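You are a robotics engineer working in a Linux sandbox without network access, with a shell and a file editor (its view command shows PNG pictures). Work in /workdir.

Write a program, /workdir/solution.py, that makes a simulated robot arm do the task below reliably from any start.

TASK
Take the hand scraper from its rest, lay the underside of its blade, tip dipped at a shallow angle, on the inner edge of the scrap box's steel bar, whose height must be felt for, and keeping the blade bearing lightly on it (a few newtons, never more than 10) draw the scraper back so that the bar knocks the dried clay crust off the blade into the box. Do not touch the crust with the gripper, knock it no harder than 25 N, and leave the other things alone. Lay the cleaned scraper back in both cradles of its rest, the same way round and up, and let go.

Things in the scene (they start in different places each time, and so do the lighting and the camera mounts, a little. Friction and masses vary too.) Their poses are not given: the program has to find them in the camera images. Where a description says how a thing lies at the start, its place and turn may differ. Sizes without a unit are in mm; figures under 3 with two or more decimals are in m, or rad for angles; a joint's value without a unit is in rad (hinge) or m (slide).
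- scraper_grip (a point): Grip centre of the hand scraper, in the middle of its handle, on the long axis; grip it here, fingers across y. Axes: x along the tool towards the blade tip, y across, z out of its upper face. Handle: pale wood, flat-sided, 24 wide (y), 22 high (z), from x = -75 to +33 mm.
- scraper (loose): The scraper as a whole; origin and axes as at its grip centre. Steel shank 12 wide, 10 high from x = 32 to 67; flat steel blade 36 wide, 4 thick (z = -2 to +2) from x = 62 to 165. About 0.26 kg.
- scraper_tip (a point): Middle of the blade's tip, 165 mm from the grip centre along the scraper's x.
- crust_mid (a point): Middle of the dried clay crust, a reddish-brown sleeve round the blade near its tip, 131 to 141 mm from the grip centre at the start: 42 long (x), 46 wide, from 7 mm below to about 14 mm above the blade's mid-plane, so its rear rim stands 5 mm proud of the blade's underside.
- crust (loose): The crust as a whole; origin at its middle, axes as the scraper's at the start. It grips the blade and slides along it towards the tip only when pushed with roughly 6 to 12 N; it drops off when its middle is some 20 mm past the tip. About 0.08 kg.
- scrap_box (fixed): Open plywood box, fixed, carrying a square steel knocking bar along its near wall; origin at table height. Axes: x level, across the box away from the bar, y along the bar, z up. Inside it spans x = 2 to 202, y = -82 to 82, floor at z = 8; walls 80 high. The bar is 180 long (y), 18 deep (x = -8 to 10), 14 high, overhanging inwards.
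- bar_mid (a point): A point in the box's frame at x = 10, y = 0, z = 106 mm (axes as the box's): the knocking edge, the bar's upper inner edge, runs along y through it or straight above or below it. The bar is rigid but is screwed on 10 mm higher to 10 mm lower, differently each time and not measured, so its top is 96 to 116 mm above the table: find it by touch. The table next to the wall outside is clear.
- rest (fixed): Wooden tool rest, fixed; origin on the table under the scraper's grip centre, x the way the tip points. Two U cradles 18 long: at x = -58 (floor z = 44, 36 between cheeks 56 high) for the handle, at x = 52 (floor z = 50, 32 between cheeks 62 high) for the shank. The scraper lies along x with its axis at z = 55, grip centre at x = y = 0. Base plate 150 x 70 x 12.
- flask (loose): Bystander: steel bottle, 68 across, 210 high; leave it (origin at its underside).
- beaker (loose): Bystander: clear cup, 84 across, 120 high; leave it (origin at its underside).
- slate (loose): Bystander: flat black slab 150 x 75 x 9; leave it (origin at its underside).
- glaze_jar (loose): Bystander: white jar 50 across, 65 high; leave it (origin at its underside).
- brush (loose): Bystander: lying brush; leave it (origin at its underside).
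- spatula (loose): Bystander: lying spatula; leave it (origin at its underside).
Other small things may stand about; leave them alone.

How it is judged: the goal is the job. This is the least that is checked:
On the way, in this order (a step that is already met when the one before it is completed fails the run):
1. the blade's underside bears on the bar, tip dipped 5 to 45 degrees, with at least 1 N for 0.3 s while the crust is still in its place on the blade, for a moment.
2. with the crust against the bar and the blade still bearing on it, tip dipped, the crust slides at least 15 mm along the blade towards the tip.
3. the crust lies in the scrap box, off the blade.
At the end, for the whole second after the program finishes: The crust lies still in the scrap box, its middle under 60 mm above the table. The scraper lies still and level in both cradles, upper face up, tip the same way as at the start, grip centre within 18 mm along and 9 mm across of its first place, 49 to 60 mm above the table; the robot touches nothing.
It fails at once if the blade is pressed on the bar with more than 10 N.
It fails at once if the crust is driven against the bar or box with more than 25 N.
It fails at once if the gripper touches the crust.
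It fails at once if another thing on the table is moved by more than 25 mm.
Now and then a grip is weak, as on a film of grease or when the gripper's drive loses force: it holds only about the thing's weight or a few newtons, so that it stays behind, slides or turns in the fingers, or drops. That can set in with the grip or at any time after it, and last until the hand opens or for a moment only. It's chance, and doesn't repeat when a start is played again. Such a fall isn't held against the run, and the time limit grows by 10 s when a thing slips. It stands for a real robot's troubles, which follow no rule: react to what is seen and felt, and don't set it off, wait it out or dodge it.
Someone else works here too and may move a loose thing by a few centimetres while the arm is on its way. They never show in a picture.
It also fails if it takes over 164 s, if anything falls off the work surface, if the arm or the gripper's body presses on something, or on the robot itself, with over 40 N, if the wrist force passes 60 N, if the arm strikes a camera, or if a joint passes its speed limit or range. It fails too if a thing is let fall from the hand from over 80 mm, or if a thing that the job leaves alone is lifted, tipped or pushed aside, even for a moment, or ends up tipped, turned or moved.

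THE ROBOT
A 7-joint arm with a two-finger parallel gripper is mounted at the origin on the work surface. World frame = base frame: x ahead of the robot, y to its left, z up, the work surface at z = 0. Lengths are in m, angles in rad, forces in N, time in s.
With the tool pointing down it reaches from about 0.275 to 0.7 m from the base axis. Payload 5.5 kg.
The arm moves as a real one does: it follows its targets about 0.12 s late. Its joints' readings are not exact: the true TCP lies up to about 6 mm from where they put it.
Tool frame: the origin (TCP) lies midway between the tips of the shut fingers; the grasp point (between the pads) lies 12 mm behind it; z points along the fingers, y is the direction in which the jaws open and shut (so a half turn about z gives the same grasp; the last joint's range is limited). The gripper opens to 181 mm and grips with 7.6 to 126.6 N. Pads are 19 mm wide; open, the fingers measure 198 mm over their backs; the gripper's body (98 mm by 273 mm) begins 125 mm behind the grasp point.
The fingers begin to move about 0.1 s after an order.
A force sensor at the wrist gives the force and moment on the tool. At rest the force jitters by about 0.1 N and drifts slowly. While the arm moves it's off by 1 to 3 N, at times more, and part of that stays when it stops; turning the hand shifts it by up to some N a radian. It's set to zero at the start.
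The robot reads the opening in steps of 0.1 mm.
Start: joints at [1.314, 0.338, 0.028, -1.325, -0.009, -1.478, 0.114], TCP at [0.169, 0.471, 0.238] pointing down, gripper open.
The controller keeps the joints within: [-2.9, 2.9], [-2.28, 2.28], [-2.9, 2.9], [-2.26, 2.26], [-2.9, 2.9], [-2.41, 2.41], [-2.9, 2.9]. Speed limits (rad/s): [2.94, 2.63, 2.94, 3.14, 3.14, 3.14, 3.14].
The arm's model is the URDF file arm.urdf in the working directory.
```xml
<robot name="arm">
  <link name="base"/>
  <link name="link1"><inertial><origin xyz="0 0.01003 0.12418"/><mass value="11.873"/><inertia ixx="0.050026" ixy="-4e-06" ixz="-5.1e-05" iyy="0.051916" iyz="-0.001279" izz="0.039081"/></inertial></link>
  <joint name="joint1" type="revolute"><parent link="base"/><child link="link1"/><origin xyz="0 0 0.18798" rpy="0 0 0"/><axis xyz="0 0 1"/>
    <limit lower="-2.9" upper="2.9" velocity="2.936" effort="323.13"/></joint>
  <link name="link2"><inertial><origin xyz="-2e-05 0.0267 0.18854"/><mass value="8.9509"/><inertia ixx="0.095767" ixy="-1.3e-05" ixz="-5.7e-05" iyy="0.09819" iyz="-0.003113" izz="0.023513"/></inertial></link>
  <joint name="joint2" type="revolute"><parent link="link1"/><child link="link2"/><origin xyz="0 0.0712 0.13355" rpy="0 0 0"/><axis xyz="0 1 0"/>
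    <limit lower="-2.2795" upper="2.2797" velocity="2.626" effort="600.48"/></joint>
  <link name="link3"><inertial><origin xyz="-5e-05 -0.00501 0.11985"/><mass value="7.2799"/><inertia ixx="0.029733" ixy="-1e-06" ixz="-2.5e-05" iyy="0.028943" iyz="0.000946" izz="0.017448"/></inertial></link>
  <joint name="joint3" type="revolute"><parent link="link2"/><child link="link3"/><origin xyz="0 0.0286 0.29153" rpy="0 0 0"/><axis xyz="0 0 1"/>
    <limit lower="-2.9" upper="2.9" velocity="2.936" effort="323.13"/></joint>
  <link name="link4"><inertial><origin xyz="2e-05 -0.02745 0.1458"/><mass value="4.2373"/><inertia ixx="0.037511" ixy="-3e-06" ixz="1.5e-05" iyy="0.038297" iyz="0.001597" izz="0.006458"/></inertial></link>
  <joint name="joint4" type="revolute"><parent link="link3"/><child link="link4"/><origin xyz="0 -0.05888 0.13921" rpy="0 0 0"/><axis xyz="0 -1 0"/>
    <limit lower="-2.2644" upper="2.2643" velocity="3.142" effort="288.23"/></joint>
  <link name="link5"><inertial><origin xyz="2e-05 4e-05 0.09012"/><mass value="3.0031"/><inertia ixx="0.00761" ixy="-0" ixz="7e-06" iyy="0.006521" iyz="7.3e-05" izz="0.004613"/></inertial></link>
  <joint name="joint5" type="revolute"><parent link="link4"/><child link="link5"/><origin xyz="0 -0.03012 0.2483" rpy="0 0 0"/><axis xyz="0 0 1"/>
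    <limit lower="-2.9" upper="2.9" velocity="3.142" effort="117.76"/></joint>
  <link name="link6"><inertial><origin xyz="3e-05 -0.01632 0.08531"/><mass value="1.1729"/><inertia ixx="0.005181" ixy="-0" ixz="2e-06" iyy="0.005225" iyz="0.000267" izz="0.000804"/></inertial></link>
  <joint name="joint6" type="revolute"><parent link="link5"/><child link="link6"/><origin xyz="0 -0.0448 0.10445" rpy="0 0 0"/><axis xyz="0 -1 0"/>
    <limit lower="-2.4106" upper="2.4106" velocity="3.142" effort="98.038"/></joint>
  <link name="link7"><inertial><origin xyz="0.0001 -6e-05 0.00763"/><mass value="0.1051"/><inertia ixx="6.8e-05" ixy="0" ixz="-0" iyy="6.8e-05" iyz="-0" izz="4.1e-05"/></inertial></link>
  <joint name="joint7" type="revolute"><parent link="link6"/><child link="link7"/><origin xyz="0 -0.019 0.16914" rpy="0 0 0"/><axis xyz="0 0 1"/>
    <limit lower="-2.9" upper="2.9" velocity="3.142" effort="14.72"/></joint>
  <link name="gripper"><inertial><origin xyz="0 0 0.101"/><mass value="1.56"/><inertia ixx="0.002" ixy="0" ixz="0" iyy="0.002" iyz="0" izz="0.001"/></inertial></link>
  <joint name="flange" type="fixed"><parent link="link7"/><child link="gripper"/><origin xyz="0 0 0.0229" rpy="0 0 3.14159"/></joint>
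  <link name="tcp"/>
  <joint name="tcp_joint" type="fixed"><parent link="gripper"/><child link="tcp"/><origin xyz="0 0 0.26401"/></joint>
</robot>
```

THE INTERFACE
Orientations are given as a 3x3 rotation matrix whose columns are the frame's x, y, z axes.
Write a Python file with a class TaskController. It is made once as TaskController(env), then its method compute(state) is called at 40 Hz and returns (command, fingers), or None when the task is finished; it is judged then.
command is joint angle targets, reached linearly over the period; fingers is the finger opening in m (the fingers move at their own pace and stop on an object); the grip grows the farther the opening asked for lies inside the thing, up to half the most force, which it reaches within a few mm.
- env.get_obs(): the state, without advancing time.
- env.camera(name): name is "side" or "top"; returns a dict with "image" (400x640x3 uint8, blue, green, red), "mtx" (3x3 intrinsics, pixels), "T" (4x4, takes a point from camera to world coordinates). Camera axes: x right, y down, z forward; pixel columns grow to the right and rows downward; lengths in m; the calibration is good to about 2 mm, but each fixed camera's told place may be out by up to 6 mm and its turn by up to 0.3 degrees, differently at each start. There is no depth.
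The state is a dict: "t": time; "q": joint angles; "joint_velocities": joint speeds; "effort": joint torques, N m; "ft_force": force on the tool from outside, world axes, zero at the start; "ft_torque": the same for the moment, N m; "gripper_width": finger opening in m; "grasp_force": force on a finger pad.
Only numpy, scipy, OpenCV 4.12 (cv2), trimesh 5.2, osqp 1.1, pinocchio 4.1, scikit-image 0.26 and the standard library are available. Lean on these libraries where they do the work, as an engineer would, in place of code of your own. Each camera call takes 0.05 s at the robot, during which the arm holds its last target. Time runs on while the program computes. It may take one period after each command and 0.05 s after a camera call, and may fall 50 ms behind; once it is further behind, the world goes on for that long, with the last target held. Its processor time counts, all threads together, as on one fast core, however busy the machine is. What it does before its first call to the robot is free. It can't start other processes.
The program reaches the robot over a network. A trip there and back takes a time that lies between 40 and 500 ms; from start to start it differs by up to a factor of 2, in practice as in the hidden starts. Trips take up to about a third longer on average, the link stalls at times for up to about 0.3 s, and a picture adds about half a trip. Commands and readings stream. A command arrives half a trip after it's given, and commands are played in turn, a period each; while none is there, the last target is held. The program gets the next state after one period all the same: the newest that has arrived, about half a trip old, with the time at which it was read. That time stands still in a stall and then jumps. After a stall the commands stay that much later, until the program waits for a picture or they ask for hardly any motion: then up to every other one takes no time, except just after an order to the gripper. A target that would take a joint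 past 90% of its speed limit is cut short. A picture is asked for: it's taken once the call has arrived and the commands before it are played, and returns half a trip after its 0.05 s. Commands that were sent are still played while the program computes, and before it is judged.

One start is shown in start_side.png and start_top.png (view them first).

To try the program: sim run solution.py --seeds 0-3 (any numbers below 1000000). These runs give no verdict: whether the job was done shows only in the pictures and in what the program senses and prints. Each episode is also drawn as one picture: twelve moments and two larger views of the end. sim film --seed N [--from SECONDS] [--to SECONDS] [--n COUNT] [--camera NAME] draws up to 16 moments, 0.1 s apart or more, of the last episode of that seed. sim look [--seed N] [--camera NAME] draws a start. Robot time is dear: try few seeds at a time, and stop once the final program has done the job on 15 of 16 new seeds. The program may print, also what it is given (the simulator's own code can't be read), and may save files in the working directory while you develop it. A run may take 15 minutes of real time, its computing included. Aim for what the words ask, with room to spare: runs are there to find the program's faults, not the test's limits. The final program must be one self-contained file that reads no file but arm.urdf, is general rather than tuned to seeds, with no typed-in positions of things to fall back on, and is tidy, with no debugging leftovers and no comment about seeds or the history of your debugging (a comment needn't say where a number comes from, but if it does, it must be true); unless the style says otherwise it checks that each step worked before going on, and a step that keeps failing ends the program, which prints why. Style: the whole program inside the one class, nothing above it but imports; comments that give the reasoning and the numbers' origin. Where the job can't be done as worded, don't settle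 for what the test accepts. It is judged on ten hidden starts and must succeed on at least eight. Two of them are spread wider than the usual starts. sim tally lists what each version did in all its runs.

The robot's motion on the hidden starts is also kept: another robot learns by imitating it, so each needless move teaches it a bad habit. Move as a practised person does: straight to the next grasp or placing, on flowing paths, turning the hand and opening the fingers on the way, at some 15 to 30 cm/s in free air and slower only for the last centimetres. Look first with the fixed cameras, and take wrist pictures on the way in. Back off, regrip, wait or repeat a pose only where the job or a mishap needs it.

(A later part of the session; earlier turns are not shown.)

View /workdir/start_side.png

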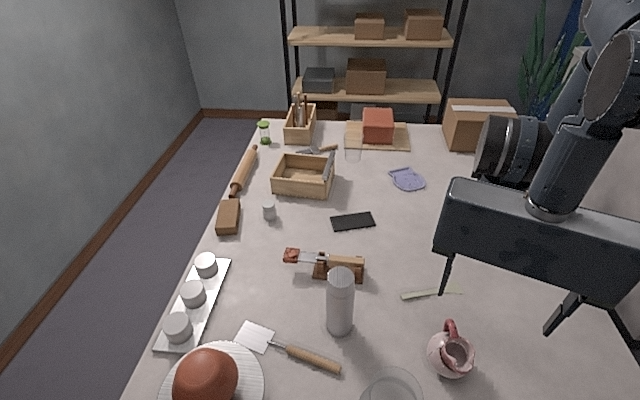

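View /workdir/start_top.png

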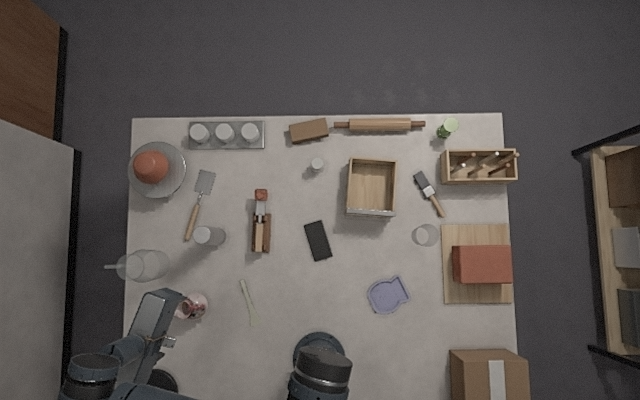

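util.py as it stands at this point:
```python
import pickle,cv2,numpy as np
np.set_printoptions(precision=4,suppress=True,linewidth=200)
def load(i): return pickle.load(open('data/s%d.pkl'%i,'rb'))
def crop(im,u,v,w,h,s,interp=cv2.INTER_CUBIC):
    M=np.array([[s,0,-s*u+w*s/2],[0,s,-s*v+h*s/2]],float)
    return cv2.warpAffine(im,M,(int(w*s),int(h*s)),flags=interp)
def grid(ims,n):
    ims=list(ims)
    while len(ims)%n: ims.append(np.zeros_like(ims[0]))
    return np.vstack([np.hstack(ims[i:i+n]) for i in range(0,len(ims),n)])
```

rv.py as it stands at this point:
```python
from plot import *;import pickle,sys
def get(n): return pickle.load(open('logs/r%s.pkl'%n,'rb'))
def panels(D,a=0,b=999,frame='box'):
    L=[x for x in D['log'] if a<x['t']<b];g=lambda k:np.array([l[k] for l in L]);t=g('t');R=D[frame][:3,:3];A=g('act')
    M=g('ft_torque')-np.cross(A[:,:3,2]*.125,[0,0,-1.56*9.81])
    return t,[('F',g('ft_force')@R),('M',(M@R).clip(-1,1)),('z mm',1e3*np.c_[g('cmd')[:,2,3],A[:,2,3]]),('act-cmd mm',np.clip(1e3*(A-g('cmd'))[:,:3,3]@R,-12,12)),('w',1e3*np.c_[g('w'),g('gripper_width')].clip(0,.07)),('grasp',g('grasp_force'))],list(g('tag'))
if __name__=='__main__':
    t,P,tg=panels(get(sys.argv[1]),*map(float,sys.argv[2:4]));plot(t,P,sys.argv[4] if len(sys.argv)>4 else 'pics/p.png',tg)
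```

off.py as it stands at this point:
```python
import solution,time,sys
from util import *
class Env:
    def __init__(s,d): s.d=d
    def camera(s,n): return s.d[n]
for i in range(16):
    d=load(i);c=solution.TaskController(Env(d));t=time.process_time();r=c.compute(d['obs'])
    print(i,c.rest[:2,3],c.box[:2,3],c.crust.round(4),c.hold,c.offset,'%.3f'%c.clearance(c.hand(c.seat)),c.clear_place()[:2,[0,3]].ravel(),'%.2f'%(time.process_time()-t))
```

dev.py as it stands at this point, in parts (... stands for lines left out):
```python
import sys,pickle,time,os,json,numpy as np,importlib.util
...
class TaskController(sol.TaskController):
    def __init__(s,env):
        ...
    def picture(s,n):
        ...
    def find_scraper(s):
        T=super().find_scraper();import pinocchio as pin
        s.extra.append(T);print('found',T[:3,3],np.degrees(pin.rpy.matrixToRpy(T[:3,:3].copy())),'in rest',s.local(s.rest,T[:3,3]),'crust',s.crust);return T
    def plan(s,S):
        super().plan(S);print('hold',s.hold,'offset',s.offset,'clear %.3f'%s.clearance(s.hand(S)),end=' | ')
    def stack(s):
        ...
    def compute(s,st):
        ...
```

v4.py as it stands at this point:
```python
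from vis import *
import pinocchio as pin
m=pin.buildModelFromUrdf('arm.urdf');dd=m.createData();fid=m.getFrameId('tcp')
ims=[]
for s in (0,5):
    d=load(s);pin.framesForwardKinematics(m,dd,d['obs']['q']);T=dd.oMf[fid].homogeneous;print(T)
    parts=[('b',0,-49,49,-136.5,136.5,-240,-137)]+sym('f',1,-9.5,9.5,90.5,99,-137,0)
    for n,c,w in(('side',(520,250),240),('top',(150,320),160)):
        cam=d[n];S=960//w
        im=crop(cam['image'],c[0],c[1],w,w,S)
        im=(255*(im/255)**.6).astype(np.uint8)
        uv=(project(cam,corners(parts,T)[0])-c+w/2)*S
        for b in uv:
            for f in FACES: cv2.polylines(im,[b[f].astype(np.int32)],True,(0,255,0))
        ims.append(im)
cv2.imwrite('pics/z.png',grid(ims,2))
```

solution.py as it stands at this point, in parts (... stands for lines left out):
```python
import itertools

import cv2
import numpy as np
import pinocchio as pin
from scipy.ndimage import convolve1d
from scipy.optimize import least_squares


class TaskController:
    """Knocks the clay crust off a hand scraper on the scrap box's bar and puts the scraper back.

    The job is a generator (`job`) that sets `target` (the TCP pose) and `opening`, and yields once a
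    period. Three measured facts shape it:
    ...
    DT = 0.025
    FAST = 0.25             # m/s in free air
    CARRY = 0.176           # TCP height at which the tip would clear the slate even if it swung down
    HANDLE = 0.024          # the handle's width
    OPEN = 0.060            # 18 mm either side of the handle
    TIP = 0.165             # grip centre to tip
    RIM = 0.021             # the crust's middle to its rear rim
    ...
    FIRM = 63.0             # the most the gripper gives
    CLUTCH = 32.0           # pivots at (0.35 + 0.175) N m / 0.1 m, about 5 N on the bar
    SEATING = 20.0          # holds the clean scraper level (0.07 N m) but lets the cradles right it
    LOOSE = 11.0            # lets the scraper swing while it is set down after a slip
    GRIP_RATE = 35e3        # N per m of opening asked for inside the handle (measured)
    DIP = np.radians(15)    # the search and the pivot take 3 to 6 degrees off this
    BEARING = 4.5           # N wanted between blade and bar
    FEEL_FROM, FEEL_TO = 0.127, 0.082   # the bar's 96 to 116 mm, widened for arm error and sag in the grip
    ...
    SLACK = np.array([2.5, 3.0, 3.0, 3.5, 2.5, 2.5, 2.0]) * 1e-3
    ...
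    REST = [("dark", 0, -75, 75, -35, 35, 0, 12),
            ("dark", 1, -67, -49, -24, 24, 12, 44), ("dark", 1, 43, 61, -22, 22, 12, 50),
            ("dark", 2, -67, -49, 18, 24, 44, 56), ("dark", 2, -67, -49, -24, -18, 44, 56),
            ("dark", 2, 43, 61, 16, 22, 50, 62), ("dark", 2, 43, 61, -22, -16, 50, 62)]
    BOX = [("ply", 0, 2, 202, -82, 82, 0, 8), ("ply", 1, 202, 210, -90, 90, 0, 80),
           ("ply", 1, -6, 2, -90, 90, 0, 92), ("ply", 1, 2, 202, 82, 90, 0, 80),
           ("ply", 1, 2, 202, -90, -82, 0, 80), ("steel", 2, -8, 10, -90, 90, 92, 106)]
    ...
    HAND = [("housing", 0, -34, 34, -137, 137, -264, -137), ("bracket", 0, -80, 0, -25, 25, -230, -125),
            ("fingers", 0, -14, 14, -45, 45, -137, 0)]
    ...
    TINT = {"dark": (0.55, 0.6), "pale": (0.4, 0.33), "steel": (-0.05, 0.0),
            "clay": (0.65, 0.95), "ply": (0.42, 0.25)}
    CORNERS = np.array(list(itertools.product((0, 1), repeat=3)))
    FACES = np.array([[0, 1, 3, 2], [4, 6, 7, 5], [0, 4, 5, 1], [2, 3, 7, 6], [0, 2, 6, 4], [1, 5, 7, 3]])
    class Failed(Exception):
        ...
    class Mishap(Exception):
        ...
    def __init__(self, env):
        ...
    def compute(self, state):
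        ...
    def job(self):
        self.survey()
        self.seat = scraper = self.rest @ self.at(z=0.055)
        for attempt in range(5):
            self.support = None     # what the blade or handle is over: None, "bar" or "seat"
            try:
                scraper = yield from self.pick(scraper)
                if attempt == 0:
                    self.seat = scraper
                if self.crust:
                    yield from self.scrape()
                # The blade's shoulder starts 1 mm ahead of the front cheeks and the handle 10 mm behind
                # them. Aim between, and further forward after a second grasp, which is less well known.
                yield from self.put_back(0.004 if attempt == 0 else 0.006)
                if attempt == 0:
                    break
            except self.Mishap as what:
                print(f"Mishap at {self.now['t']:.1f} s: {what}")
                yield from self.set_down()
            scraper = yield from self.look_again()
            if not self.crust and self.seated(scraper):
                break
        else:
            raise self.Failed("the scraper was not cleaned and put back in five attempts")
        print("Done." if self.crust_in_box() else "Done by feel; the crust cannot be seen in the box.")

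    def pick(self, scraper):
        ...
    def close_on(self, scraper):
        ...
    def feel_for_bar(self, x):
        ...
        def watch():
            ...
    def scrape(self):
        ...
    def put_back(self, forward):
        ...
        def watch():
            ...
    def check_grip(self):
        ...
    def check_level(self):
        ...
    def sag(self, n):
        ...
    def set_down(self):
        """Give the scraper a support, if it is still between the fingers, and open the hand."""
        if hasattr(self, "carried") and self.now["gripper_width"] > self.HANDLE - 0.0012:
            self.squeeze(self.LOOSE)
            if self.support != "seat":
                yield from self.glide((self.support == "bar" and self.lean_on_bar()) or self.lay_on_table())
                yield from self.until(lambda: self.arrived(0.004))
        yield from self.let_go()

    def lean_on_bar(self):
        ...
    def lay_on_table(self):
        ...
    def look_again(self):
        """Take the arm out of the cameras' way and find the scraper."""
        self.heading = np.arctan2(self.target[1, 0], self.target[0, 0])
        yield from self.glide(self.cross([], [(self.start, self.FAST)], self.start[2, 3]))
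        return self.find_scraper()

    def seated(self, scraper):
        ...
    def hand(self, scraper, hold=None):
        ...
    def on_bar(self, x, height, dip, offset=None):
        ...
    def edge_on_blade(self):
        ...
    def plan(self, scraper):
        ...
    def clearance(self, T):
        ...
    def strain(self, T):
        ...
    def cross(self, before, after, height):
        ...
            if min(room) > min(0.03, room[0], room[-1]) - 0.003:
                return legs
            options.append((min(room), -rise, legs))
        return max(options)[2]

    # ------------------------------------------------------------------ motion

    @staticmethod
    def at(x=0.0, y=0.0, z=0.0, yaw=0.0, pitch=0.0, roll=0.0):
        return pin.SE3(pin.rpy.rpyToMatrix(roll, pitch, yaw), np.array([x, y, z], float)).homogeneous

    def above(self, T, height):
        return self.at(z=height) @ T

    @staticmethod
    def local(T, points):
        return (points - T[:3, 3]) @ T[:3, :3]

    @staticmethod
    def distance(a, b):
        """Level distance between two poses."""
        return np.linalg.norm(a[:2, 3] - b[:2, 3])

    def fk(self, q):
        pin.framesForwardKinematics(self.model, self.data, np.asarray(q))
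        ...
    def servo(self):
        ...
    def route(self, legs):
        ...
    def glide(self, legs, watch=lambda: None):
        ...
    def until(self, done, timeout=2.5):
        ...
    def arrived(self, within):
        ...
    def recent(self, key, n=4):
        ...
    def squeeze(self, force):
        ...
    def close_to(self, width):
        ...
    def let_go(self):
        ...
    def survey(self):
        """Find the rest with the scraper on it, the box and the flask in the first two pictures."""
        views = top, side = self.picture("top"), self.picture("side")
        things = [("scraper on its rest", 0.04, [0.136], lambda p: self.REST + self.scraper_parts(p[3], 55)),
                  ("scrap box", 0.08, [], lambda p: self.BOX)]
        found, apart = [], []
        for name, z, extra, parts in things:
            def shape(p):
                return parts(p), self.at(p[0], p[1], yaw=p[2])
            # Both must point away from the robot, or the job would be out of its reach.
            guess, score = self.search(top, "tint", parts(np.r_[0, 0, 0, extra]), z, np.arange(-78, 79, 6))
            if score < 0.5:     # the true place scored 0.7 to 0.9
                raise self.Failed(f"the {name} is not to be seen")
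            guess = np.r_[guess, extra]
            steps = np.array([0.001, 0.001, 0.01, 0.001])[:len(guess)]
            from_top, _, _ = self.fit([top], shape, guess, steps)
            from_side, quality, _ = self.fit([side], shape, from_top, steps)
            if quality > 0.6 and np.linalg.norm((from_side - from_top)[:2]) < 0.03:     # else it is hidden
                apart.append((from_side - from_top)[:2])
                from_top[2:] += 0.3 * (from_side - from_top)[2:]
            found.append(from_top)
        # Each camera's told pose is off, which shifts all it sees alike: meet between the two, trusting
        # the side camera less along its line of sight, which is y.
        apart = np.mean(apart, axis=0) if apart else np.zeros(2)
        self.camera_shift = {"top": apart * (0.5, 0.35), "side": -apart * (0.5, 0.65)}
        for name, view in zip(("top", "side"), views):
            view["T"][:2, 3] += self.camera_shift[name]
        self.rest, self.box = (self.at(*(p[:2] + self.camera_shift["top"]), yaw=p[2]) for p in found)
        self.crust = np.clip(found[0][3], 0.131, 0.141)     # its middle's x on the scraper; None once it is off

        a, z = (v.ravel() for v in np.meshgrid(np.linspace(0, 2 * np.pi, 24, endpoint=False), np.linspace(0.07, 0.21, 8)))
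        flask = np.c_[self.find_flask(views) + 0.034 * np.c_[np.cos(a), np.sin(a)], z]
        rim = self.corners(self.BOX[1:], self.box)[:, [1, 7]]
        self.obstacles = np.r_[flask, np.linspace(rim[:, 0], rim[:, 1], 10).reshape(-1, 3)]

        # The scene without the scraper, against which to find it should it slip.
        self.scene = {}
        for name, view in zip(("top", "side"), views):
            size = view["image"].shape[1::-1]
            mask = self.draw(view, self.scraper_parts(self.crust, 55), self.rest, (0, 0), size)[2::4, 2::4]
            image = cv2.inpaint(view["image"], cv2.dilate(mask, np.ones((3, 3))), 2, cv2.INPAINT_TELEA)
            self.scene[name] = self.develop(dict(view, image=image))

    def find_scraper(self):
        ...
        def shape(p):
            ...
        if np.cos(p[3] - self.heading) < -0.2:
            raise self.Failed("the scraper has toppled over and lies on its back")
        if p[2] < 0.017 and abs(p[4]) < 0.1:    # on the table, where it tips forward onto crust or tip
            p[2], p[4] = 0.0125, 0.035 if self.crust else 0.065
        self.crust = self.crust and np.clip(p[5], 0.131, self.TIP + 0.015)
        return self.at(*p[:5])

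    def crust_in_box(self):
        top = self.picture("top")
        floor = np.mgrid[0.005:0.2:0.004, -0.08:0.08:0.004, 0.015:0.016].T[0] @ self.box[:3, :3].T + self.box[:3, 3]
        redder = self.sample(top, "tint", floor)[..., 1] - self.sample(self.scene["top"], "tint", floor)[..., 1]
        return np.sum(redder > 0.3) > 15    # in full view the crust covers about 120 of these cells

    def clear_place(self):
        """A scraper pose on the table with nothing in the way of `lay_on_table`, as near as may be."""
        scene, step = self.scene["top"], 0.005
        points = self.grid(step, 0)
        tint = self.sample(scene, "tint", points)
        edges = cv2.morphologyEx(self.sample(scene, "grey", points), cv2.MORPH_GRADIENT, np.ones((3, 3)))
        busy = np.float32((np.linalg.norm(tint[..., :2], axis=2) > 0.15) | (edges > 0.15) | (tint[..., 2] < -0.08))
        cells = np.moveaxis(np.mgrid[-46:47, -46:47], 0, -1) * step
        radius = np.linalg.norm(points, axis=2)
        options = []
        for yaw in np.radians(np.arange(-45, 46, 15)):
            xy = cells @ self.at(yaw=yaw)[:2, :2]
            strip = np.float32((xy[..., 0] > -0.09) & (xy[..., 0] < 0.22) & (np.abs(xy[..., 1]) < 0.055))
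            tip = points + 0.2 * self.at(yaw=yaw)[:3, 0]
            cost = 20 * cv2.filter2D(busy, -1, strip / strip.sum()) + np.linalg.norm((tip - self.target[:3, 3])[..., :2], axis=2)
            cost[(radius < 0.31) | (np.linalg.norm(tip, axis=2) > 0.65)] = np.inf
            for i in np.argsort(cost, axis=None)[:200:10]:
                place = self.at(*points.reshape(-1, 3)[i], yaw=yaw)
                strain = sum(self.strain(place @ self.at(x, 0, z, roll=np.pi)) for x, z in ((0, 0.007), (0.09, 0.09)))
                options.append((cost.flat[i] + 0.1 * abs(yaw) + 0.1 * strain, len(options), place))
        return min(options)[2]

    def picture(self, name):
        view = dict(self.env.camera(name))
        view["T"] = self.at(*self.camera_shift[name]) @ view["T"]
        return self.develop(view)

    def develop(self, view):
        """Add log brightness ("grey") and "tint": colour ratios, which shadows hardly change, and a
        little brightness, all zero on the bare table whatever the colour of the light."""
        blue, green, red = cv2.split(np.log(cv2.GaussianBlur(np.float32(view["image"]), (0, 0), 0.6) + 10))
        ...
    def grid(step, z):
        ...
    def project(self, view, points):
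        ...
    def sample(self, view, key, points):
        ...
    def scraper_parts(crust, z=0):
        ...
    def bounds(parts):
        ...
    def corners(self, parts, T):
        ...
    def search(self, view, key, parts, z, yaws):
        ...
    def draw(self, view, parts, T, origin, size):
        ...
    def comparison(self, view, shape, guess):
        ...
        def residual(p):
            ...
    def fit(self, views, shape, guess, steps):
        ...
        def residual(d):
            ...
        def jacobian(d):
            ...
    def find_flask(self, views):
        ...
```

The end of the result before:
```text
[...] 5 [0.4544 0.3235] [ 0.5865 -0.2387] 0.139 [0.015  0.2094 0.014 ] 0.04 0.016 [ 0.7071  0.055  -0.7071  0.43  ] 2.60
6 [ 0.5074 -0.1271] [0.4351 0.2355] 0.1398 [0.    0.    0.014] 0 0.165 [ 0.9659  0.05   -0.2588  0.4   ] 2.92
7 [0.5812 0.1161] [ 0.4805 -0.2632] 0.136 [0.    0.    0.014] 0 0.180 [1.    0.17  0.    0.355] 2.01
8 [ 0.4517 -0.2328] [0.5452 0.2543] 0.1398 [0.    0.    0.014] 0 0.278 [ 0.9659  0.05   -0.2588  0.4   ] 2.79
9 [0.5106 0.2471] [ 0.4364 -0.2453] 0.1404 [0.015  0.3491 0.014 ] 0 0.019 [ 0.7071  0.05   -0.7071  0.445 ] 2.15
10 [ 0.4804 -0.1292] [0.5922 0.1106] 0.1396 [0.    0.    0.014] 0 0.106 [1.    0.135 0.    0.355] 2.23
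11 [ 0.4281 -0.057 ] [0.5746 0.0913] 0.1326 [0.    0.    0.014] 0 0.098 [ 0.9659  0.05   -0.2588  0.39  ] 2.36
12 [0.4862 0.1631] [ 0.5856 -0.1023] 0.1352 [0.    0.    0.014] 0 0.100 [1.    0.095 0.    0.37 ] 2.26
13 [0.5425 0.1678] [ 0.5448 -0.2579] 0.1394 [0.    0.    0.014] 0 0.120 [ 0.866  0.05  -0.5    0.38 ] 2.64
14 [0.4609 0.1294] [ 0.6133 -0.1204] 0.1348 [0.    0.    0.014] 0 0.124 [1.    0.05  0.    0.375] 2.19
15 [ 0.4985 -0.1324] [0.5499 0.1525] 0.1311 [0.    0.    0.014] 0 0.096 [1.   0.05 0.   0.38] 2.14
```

```bash
cd /workdir; python - <<'E'
s=open('solution.py').read()
s=s.replace('''            self.support = None     # what the blade or handle is over: None, "bar" or "seat"
''','''            self.support = None     # what the scraper is over: None, "bar" or "seat"
            self.carried = None     # once it is lifted: the wrist's Fz and `sag` with it in the hand
''')
s=s.replace('''if hasattr(self, "carried") and self.now["gripper_width"] > self.HANDLE - 0.0012:''','''if self.carried and self.recent("grasp_force") > 1:''')
s=s.replace("cost[(radius < 0.31) | (np","cost[(radius < 0.31) | (points[..., 0] < 0.2) | (np")
open('solution.py','w').write(s)
E
cat > prof.py <<'E'
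import solution,cProfile,pstats
from util import *
class Env:
    def __init__(s,d): s.d=d
    def camera(s,n): return s.d[n]
d=load(5);c=solution.TaskController(Env(d))
cProfile.run("c.compute(d['obs'])",'/tmp/p');pstats.Stats('/tmp/p').sort_stats('cumtime').print_stats('solution',12)
E
python prof.py | tail -16
sim run dev.py --seeds 11-11 | grep -v drawn
inj(){ echo "{\"stage\":\"$2\",\"not\":\"$3\",\"after\":$4,\"dur\":$5,\"force\":$6,\"grease\":$7}" > inj.json; sim run dev.py --seeds $1-$1; rm inj.json; }
declare -f inj > inj.sh
inj 12 feel_for_bar x 1.0 99 4 0
inj 13 scrape feel_for_bar 2.5 99 3 1
```

```text

   ncalls  tottime  percall  cumtime  percall filename:lineno(function)
        1    0.000    0.000    1.447    1.447 /workdir/solution.py:84(compute)
        1    0.000    0.000    1.446    1.446 /workdir/solution.py:102(job)
        1    0.002    0.002    1.254    1.254 /workdir/solution.py:533(survey)
        1    0.141    0.141    0.464    0.464 /workdir/solution.py:758(find_flask)
        2    0.050    0.025    0.434    0.217 /workdir/solution.py:671(search)
        4    0.000    0.000    0.305    0.076 /workdir/solution.py:739(fit)
      136    0.002    0.000    0.260    0.002 /workdir/solution.py:746(residual)
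      136    0.127    0.001    0.257    0.002 /workdir/solution.py:727(residual)
      158    0.093    0.001    0.195    0.001 /workdir/solution.py:650(project)
       14    0.002    0.000    0.193    0.014 /workdir/solution.py:749(jacobian)
        1    0.000    0.000    0.192    0.192 /workdir/solution.py:129(pick)
        1    0.001    0.001    0.178    0.178 /workdir/solution.py:383(plan)


seed 11: ran (31.98 s, 0.83 s of it while the program computed)
  peaks (forces smoothed over 0.04 s; joint_speed as a share of its limit): {'wrist_N': 11.66, 'joint_speed': 0.24}
  printed:
    hold [0.    0.    0.014] offset 0 clear 0.098 | Done.
    LOG 18362486283
1 run
seed 12: ran (59.49 s, 2.98 s of it while the program computed)
  peaks (forces smoothed over 0.04 s; joint_speed as a share of its limit): {'wrist_N': 27.5, 'joint_speed': 0.4}
  printed:
    hold [0.    0.    0.014] offset 0 clear 0.100 | INJECT 9.5333
    Mishap at 10.5 s: the grip has lost its force
    found [ 0.375 -0.317  0.013] [ 0.     2.005 42.789] in rest [-0.018 -0.492  0.013] crust 0.1353105818682409
    hold [0.    0.    0.006] offset 0 clear 0.189 | found [0.49  0.16  0.055] [  0.     -2.198 -12.116] in rest [ 0.005 -0.002  0.055] crust None
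    Done.
    LOG 18446712687
seed 12 drawn, picture: /workdir/pics/film_40_12.png
1 run
seed 13: stopped at 74.03 s: the force at the wrist passed 60 N (74.03 s, 3.39 s of it while the program computed)
  peaks (forces smoothed over 0.04 s; joint_speed as a share of its limit): {'wrist_N': 60.46, 'joint_speed': 0.6}
  printed:
    hold [0.    0.    0.014] offset 0 clear 0.120 | INJECT 18.9417
    Mishap at 22.1 s: the grip does not hold the blade down
    found [ 0.44  -0.248  0.05 ] [  0.    -33.515  -7.873] in rest [ 0.002 -0.428  0.05 ] crust 0.14986884934963113
    hold [-0.01   0.279  0.014] offset 0.04 clear 0.105 | found [ 0.648 -0.231 -0.015] [  0.     53.162 -58.051] in rest [ 0.2   -0.361 -0.015] crust None
    hold [-0.02  -0.628 -0.024] offset 0 clear 0.018 | 
seed 13 drawn, picture: /workdir/pics/film_41_13.png
1 run
```

```bash
cd /workdir; sim film --seed 12 --from 9.5 --to 24 --n 16; sim film --seed 13 --from 36 --to 66 --n 16; python rv.py 18446712687 8 60
```

View /workdir/pics/film_41_13.png

View /workdir/pics/p.png

```text
picture: /workdir/pics/part_2_12.png
picture: /workdir/pics/part_3_13.png
```

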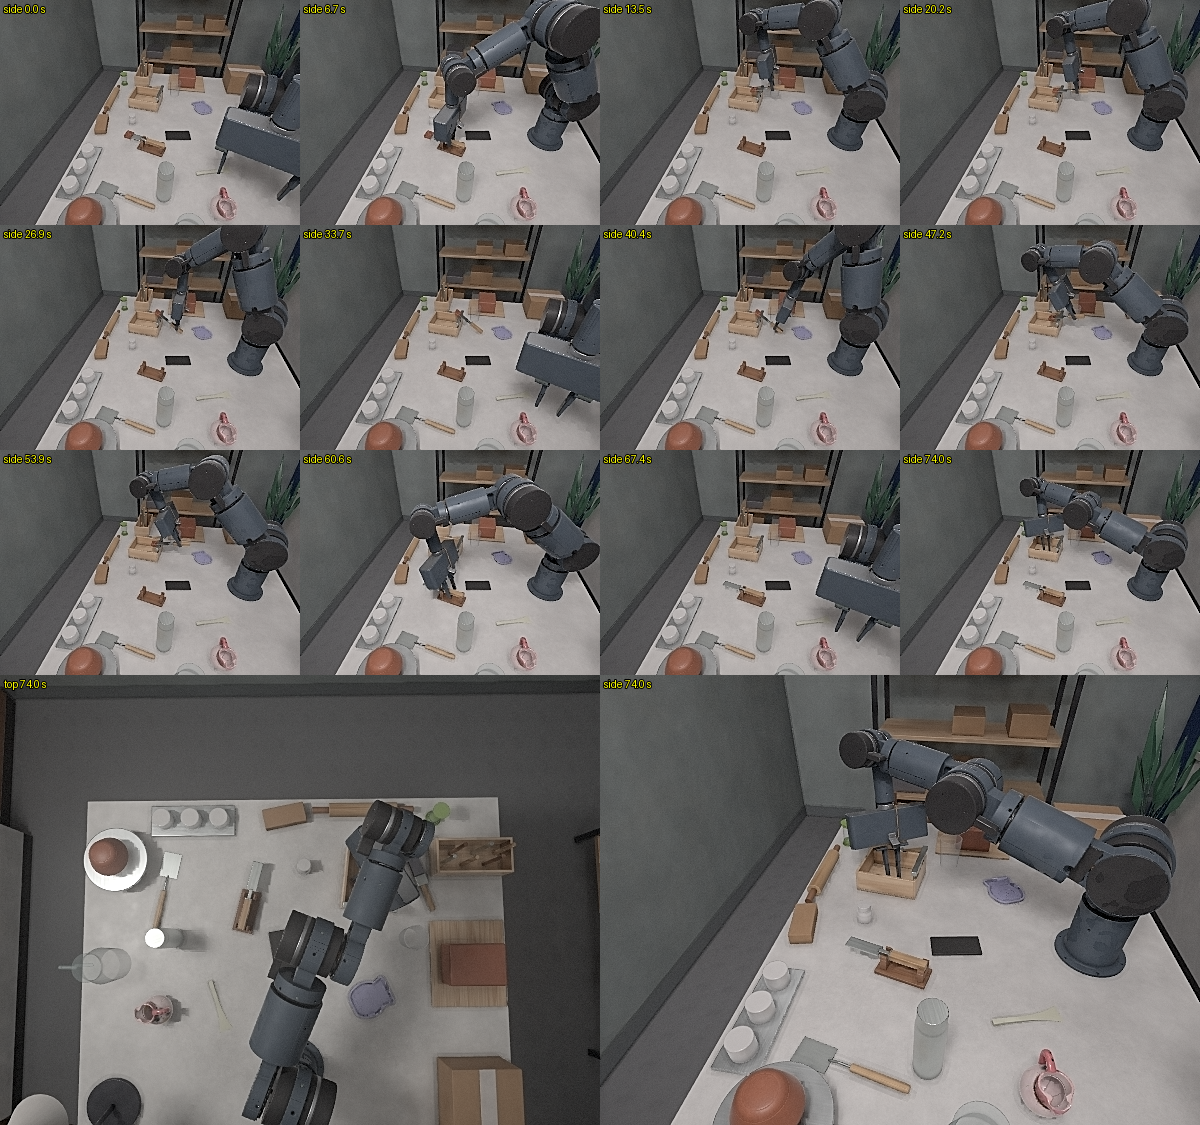

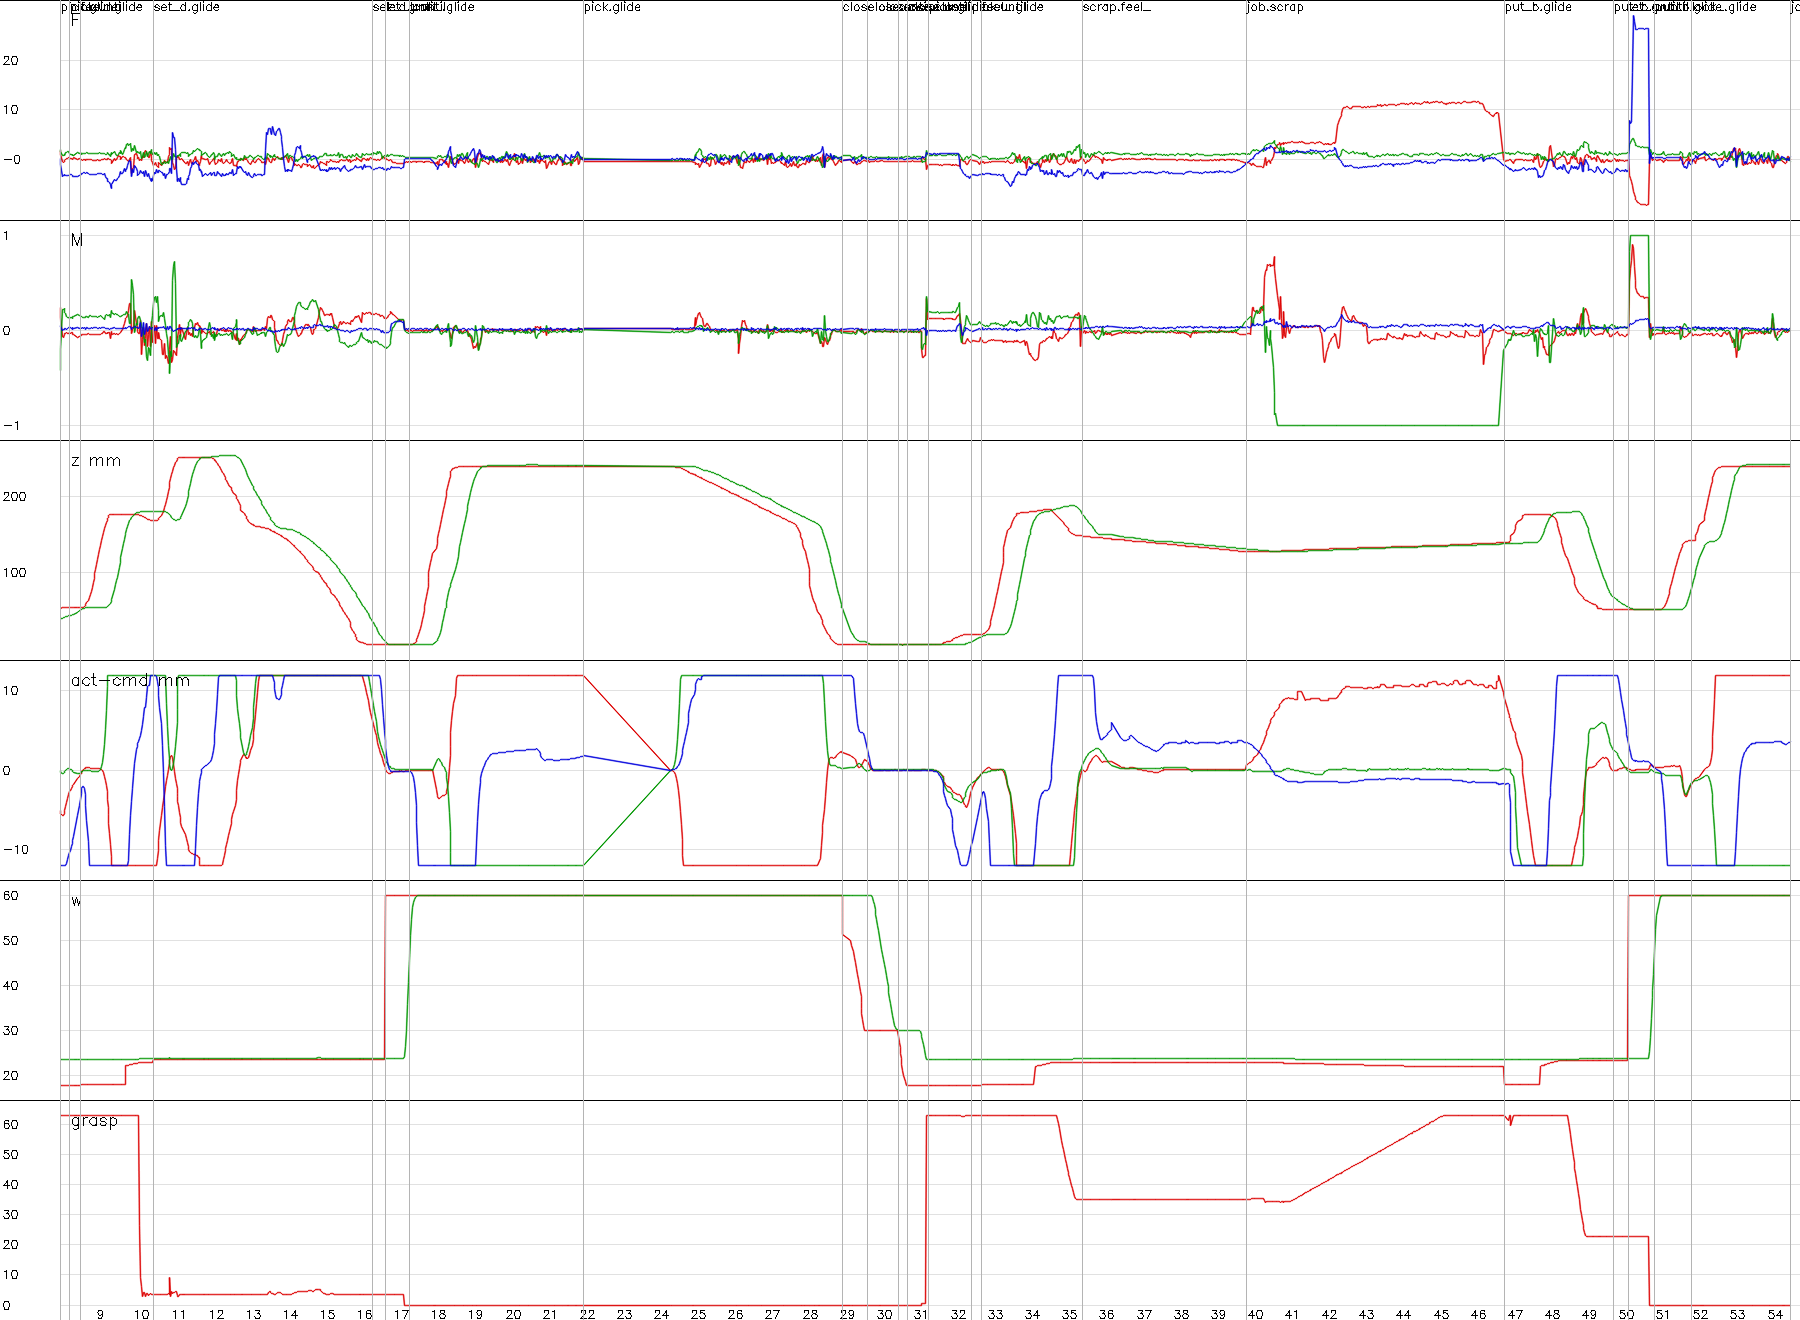

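```bash
cd /workdir; python - <<'E'
s=open('solution.py').read()
a=s.index("        # The scene without the scraper");b=s.index("    def crust_in_box")
s=s[:a]+'''        # The scene with the scraper painted out, against which to find it should it slip.
        self.scene = dict(top=top, side=side)
        for view in views:
            tool, rest = (self.draw(view, parts, self.rest, (0, 0), view["grey"].shape[::-1])[2::4, 2::4]
                          for parts in (self.scraper_parts(self.crust, 55), self.REST))
            tool, rest = cv2.dilate(tool, np.ones((3, 3))) > 0, rest > 0
            view["tint"][tool] = np.outer(rest[tool], np.median(view["tint"][rest & ~tool], axis=0))

    def find_scraper(self):
        """Pose of the scraper wherever it has come to lie; also updates the crust's place on it."""
        views = top, _ = [dict(self.picture(name), behind=self.scene[name]["tint"]) for name in ("top", "side")]
        new = np.clip(np.linalg.norm((top["tint"] - top["behind"])[..., :2], axis=2) / 0.1 - 1, 0, 1)
        if not self.crust:      # the loose crust is new too, but no part of the scraper
            for view in views:
                clay = view["tint"][..., 1] > np.maximum(view["behind"][..., 1] + 0.25, 0.55)
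                clay = cv2.dilate(np.uint8(clay), np.ones((5, 5))) > 0
                view["behind"] = np.where(clay[..., None], view["tint"], view["behind"])
                if view is top:
                    new[clay] = 0
        top["new"] = top["tint"] * np.float32(new[..., None])
        (x, y, yaw), _ = self.search(top, "new", self.scraper_parts(self.crust), 0.04, np.arange(-180, 180, 6))

        # Start from each way it can lie: flat, leaning on the bar, tip down, and in its rest. Without the
        # crust the search sees only the handle, whose middle is at x = -21 mm, so try it turned as well.
        ends = [(x, y, yaw)] + [(x - 0.042 * np.cos(yaw), y - 0.042 * np.sin(yaw), yaw + np.pi)] * (not self.crust)
        starts = [(ex, ey, z, turn, pitch) for ex, ey, turn in ends
                  for z, pitch in ((0.012, 0), (0.05, -0.55), (0.06, 0.35))]
        starts.append((*(self.rest @ (0.004, 0, 0.055, 1))[:3], self.yaw(self.rest), 0))

        def shape(p):
            return self.scraper_parts(self.crust and p[5]), self.at(*p[:5])

        steps = np.array([0.001, 0.001, 0.001, 0.01, 0.01, 0.001])
        fits = [self.fit(views, shape, np.r_[start, self.crust or 0], steps) for start in starts]
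        # It can be neither in the table nor wholly above the box.
        fits = [f for f in fits if f[1] > 0.5 and -0.008 < self.corners(*shape(f[0]))[..., 2].min() < 0.085]
        if not fits:
            raise self.Failed("the scraper is not to be found")
        p = max(fits, key=lambda f: f[2])[0]
        if np.cos(p[3] - self.heading) < -0.2:
            raise self.Failed("the scraper has toppled over and lies on its back")
        if p[2] < 0.017 and abs(p[4]) < 0.1:    # on the table, where it tips forward onto crust or tip
            p[2], p[4] = 0.0125, 0.035 if self.crust else 0.065
        self.crust = self.crust and np.clip(p[5], 0.131, self.TIP + 0.015)
        return self.at(*p[:5])

'''+s[b:]
s=s.replace("self.heading = np.arctan2(self.target[1, 0], self.target[0, 0])","self.heading = self.yaw(self.target)")
s=s.replace('''    @staticmethod
    def distance(''','''    @staticmethod
    def yaw(T):
        return np.arctan2(T[1, 0], T[0, 0])

    @staticmethod
    def distance(''')
s=s.replace('''        view = dict(self.env.camera(name))
        view["T"] = self.at(*self.camera_shift[name]) @ view["T"]
        return self.develop(view)

    def develop(self, view):
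        """Add log brightness ("grey") and "tint": colour ratios, which shadows hardly change, and a
        little brightness, all zero on the bare table whatever the colour of the light."""
''','''        """Take a picture and add log brightness ("grey") and "tint": two colour ratios, which shadows
        hardly change, and a little brightness, all zero on the bare table whatever the light's colour."""
        view = dict(self.env.camera(name))
        view["T"] = self.at(*self.camera_shift[name]) @ view["T"]
''')
open('solution.py','w').write(s)
s=open('dev.py').read()
s=s.replace("        T=super().find_scraper();import pinocchio as pin\n","        import pinocchio as pin\n        try: T=super().find_scraper()\n        finally: pickle.dump(dict(pics=s.pics[:2]+s.pics[-2:],crust=s.crust,heading=s.heading,shift=s.camera_shift),open('/workdir/logs/f%d.pkl'%(time.time_ns()//1000%10**11),'wb'))\n")
s=s.replace("    def plan(s,S):","    def fit(s,v,*a):\n        r=super().fit(v,*a)\n        if len(v)>1 and r[1]>.3: print('  fit',r[0],'%.2f %.1f'%r[1:])\n        return r\n    def plan(s,S):")
open('dev.py','w').write(s)
E
python - <<'E'
import solution
from util import *
class Env:
    def __init__(s,d): s.d=d
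    def camera(s,n): return s.d[n]
ims=[]
for i in (0,2,4,6,9,12,13,15):
    d=load(i);c=solution.TaskController(Env(d));c.compute(d['obs']);sc=c.scene['top'];P=c.grid(.005,0)
    tint=c.sample(sc,'tint',P);e=cv2.morphologyEx(c.sample(sc,'grey',P),cv2.MORPH_GRADIENT,np.ones((3,3)))
    busy=(np.linalg.norm(tint[...,:2],axis=2)>.15)|(e>.15)|(tint[...,2]<-.08)
    im=c.sample(sc,'image',P);im[busy]=im[busy]//2+np.uint8([0,0,120])
    for T,col in((c.hand(c.seat),(0,255,0)),(c.hand(c.on_bar(.1,.13,.2)),(255,0,0))):
        c.target=T;pl=c.clear_place();q=(np.array([[-.09,-.055,0,1],[.22,-.055,0,1],[.22,.055,0,1],[-.09,.055,0,1]])@pl.T)[:,:2]
        cv2.polylines(im,[np.int32((q-[.05,-.7])/.005)[:,::-1].copy()],True,col)
    ims.append(cv2.resize(im[::-1,::-1],None,fx=2.2,fy=2.2))
cv2.imwrite('pics/z.png',grid(ims,3))
E
```

View /workdir/pics/z.png

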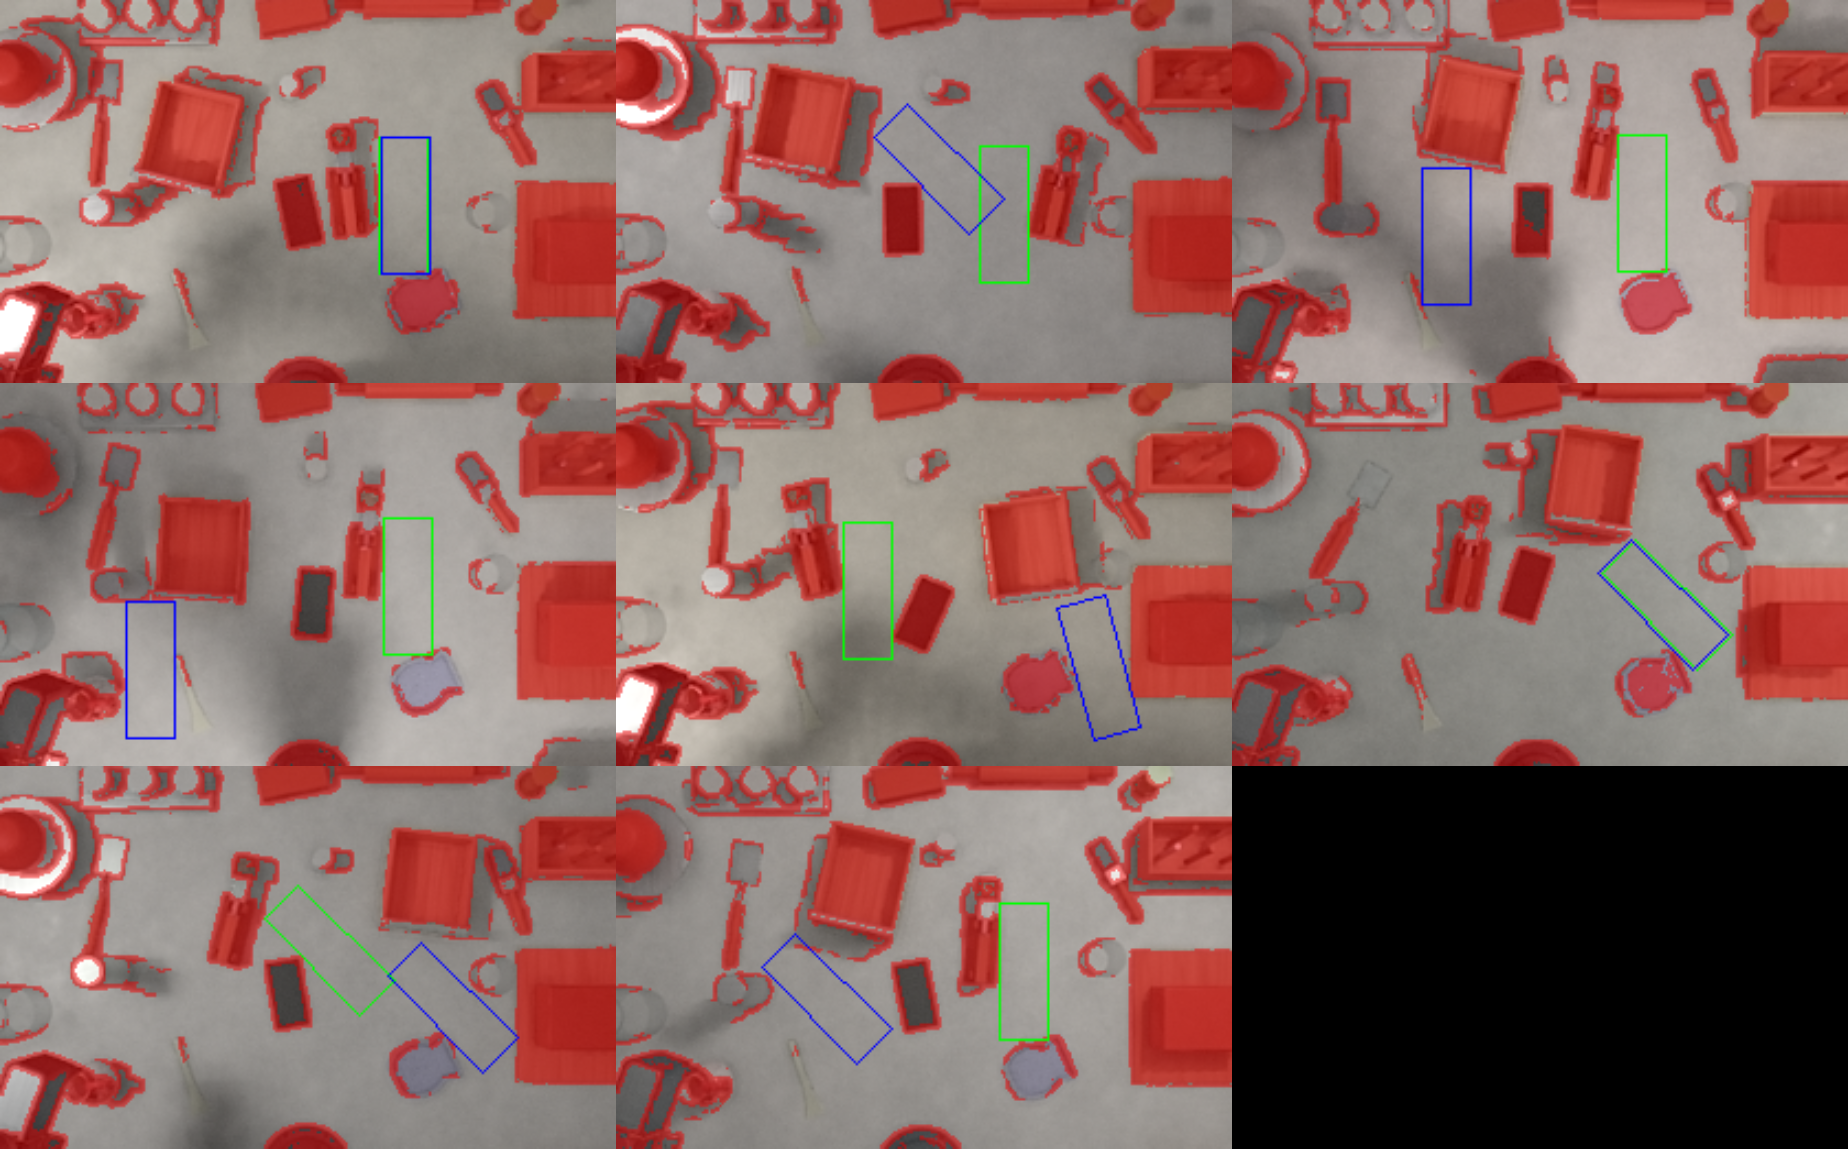

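```bash
cd /workdir; python - <<'E'
s=open('solution.py').read()
s=s.replace('''            cost = 20 * cv2.filter2D(busy, -1, strip / strip.sum()) + np.linalg.norm((tip - self.target[:3, 3])[..., :2], axis=2)
''','''            cost = 20 * cv2.filter2D(busy, -1, strip / strip.sum()) + 2 * outlying
''')
s=s.replace('''        radius = np.linalg.norm(points, axis=2)
''','''        radius = np.linalg.norm(points, axis=2)
        outlying = np.linalg.norm(points - (self.rest + self.box)[:3, 3] / 2, axis=2)
''')
s=s.replace('''"""A scraper pose on the table with nothing in the way of `lay_on_table`, as near as may be."""''','''"""A scraper pose on a bare strip of table, for choice between rest and box, away from tall clutter."""''')
s=s.replace("for x, z in ((0, 0.007), (0.09, 0.09)))","for x, z in ((0, 0.007), (0.06, 0.1), (0.2, 0.16)))")
open('solution.py','w').write(s)
E
. ./inj.sh
inj 13 scrape feel_for_bar 2.5 99 3 1
inj 4 feel_for_bar x 0.8 99 2.5 1
inj 10 put_back x 1.0 99 2 0
inj 6 feel_for_bar x 4.5 1.5 4 0
```

```text
seed 13: ran (68.25 s, 2.89 s of it while the program computed)
  peaks (forces smoothed over 0.04 s; joint_speed as a share of its limit): {'wrist_N': 10.57, 'joint_speed': 0.35}
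  printed:
    hold [0.    0.    0.014] offset 0 clear 0.120 | INJECT 19.0
    Mishap at 22.2 s: the grip does not hold the blade down
      fit [ 0.434 -0.25   0.026 -0.256  0.098  0.141] 0.73 51.2
      fit [ 0.44  -0.248  0.05  -0.139 -0.583  0.15 ] 0.93 95.9
      fit [ 0.439 -0.249  0.045 -0.276  0.286  0.141] 0.75 48.5
      fit [ 0.55   0.159  0.045 -0.435  0.28   0.163] 0.45 9.6
    found [ 0.44  -0.248  0.05 ] [  0.    -33.425  -7.954] in rest [ 0.002 -0.429  0.05 ] crust 0.1503772313241519
    hold [-0.01   0.279  0.014] offset 0.04 clear 0.106 |   fit [ 0.587 -0.243  0.006 -1.503  0.948  0.   ] 0.79 6.0
      fit [ 0.579 -0.231  0.104 -2.074 -1.375  0.   ] 0.72 5.5
      fit [ 0.582 -0.235  0.07  -1.475  1.058  0.   ] 0.78 6.0
      fit [ 0.594 -0.21  -0.019  1.468 -0.514  0.   ] 0.50 3.8
      fit [ 0.591 -0.2    0.051  1.384 -0.566  0.   ] 0.58 4.4
      fit [ 0.589 -0.204  0.051  1.208  1.058  0.   ] 0.53 4.0
      fit [ 0.547  0.165  0.055 -0.236 -0.004  0.   ] 0.82 48.6
    found [0.547 0.165 0.055] [  0.     -0.246 -13.511] in rest [ 0.005 -0.002  0.055] crust None
    Done by feel; the crust cannot be seen in the box.
    LOG 18739062674
seed 13 drawn, picture: /workdir/pics/film_42_13.png
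1 run
seed 4: ran (25.45 s, 1.9 s of it while the program computed)
  peaks (forces smoothed over 0.04 s; joint_speed as a share of its limit): {'wrist_N': 25.0, 'joint_speed': 0.22}
  printed:
    hold [0.    0.    0.014] offset 0 clear 0.098 | INJECT 10.6167
    Mishap at 11.7 s: the scraper has swung down in the fingers
      fit [ 0.459  0.188  0.018 -1.084  0.115  0.156] 0.80 60.3
      fit [ 0.46   0.186  0.024 -1.086 -0.059  0.155] 0.80 58.5
      fit [ 0.456  0.189  0.022 -1.07   0.159  0.159] 0.79 50.2
    Stopped: the scraper has toppled over and lies on its back
    LOG 18778991659
seed 4 drawn, picture: /workdir/pics/film_43_4.png
1 run
seed 10: stopped at 35.87 s: the force at the wrist passed 60 N (35.87 s, 2.09 s of it while the program computed)
  peaks (forces smoothed over 0.04 s; joint_speed as a share of its limit): {'wrist_N': 60.31, 'joint_speed': 0.27}
  printed:
    hold [0.    0.    0.014] offset 0 clear 0.106 | INJECT 23.3917
    Mishap at 24.4 s: the grip has lost its force
      fit [ 0.369 -0.055  0.014  3.062  0.058  0.   ] 0.91 43.5
      fit [ 0.368 -0.055  0.014  3.097  0.109  0.   ] 0.92 41.9
      fit [ 0.368 -0.053  0.019  2.99   0.167  0.   ] 0.85 30.7
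      fit [ 0.41  -0.058  0.016  6.209 -0.016  0.   ] 0.90 49.1
      fit [ 0.412 -0.057  0.045  6.223 -0.604  0.   ] 0.61 31.7
      fit [ 0.41  -0.058  0.016  6.217 -0.02   0.   ] 0.86 31.7
      fit [ 0.49  -0.122  0.074  0.263  0.297  0.   ] 0.42 4.9
    found [ 0.41  -0.058  0.013] [ 0.     3.724 -4.272] in rest [-0.056  0.082  0.013] crust None
    hold [0.    0.    0.006] offset 0 clear 0.114 | 
seed 10 drawn, picture: /workdir/pics/film_44_10.png
1 run
seed 6: stopped at 104.10 s: the force at the wrist passed 60 N (104.1 s, 3.87 s of it while the program computed)
  peaks (forces smoothed over 0.04 s; joint_speed as a share of its limit): {'wrist_N': 72.71, 'joint_speed': 0.6}
  printed:
    hold [0.    0.    0.014] offset 0 clear 0.165 | INJECT 15.1917
    Mishap at 16.1 s: the grip has lost its force
      fit [ 0.329  0.238  0.016  0.083 -0.024  0.141] 0.50 46.3
      fit [ 0.348  0.24   0.048  0.146 -0.808  0.136] 0.59 81.0
      fit [0.339 0.236 0.052 0.101 0.392 0.14 ] 0.48 41.6
      fit [ 0.514 -0.131  0.054 -0.346  0.263  0.139] 0.51 14.5
    found [0.329 0.238 0.013] [0.    2.005 4.773] in rest [-0.205  0.35   0.013] crust 0.14129756399756185
    hold [0.    0.    0.006] offset 0 clear 0.058 | Mishap at 38.8 s: the grip does not hold the blade down
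      fit [ 0.369  0.248  0.016 -0.025  0.021  0.144] 0.90 38.1
      fit [ 0.372  0.24   0.063 -0.126 -0.503  0.143] 0.55 84.3
      fit [0.368 0.238 0.074 0.038 0.368 0.153] 0.76 73.2
      fit [ 0.513 -0.129  0.055 -0.356  0.28   0.152] 0.51 14.5
    found [0.372 0.24  0.063] [  0.    -28.822  -7.22 ] in rest [-0.162  0.356  0.063] crust 0.14299437276816185
    hold [0.    0.279 0.014] offset -0.04 clear 0.031 | Mishap at 67.2 s: the grip does not hold the blade down
      fit [ 0.335  0.201  0.028  0.005 -0.223  0.143] 0.71 64.8
      fit [ 0.341  0.198  0.047 -0.071 -0.582  0.159] 0.95 228.1
      fit [0.334 0.199 0.047 0.017 0.172 0.142] 0.57 47.1
      fit [ 0.51  -0.128  0.056 -0.183  0.175  0.154] 0.39 10.9
    found [0.341 0.198 0.047] [  0.    -33.367  -4.061] in rest [-0.191  0.311  0.047] crust 0.15935046861955302
    hold [0.008 0.489 0.014] offset -0.04 clear 0.065 | 
seed 6 drawn, picture: /workdir/pics/film_45_6.png
1 run
```

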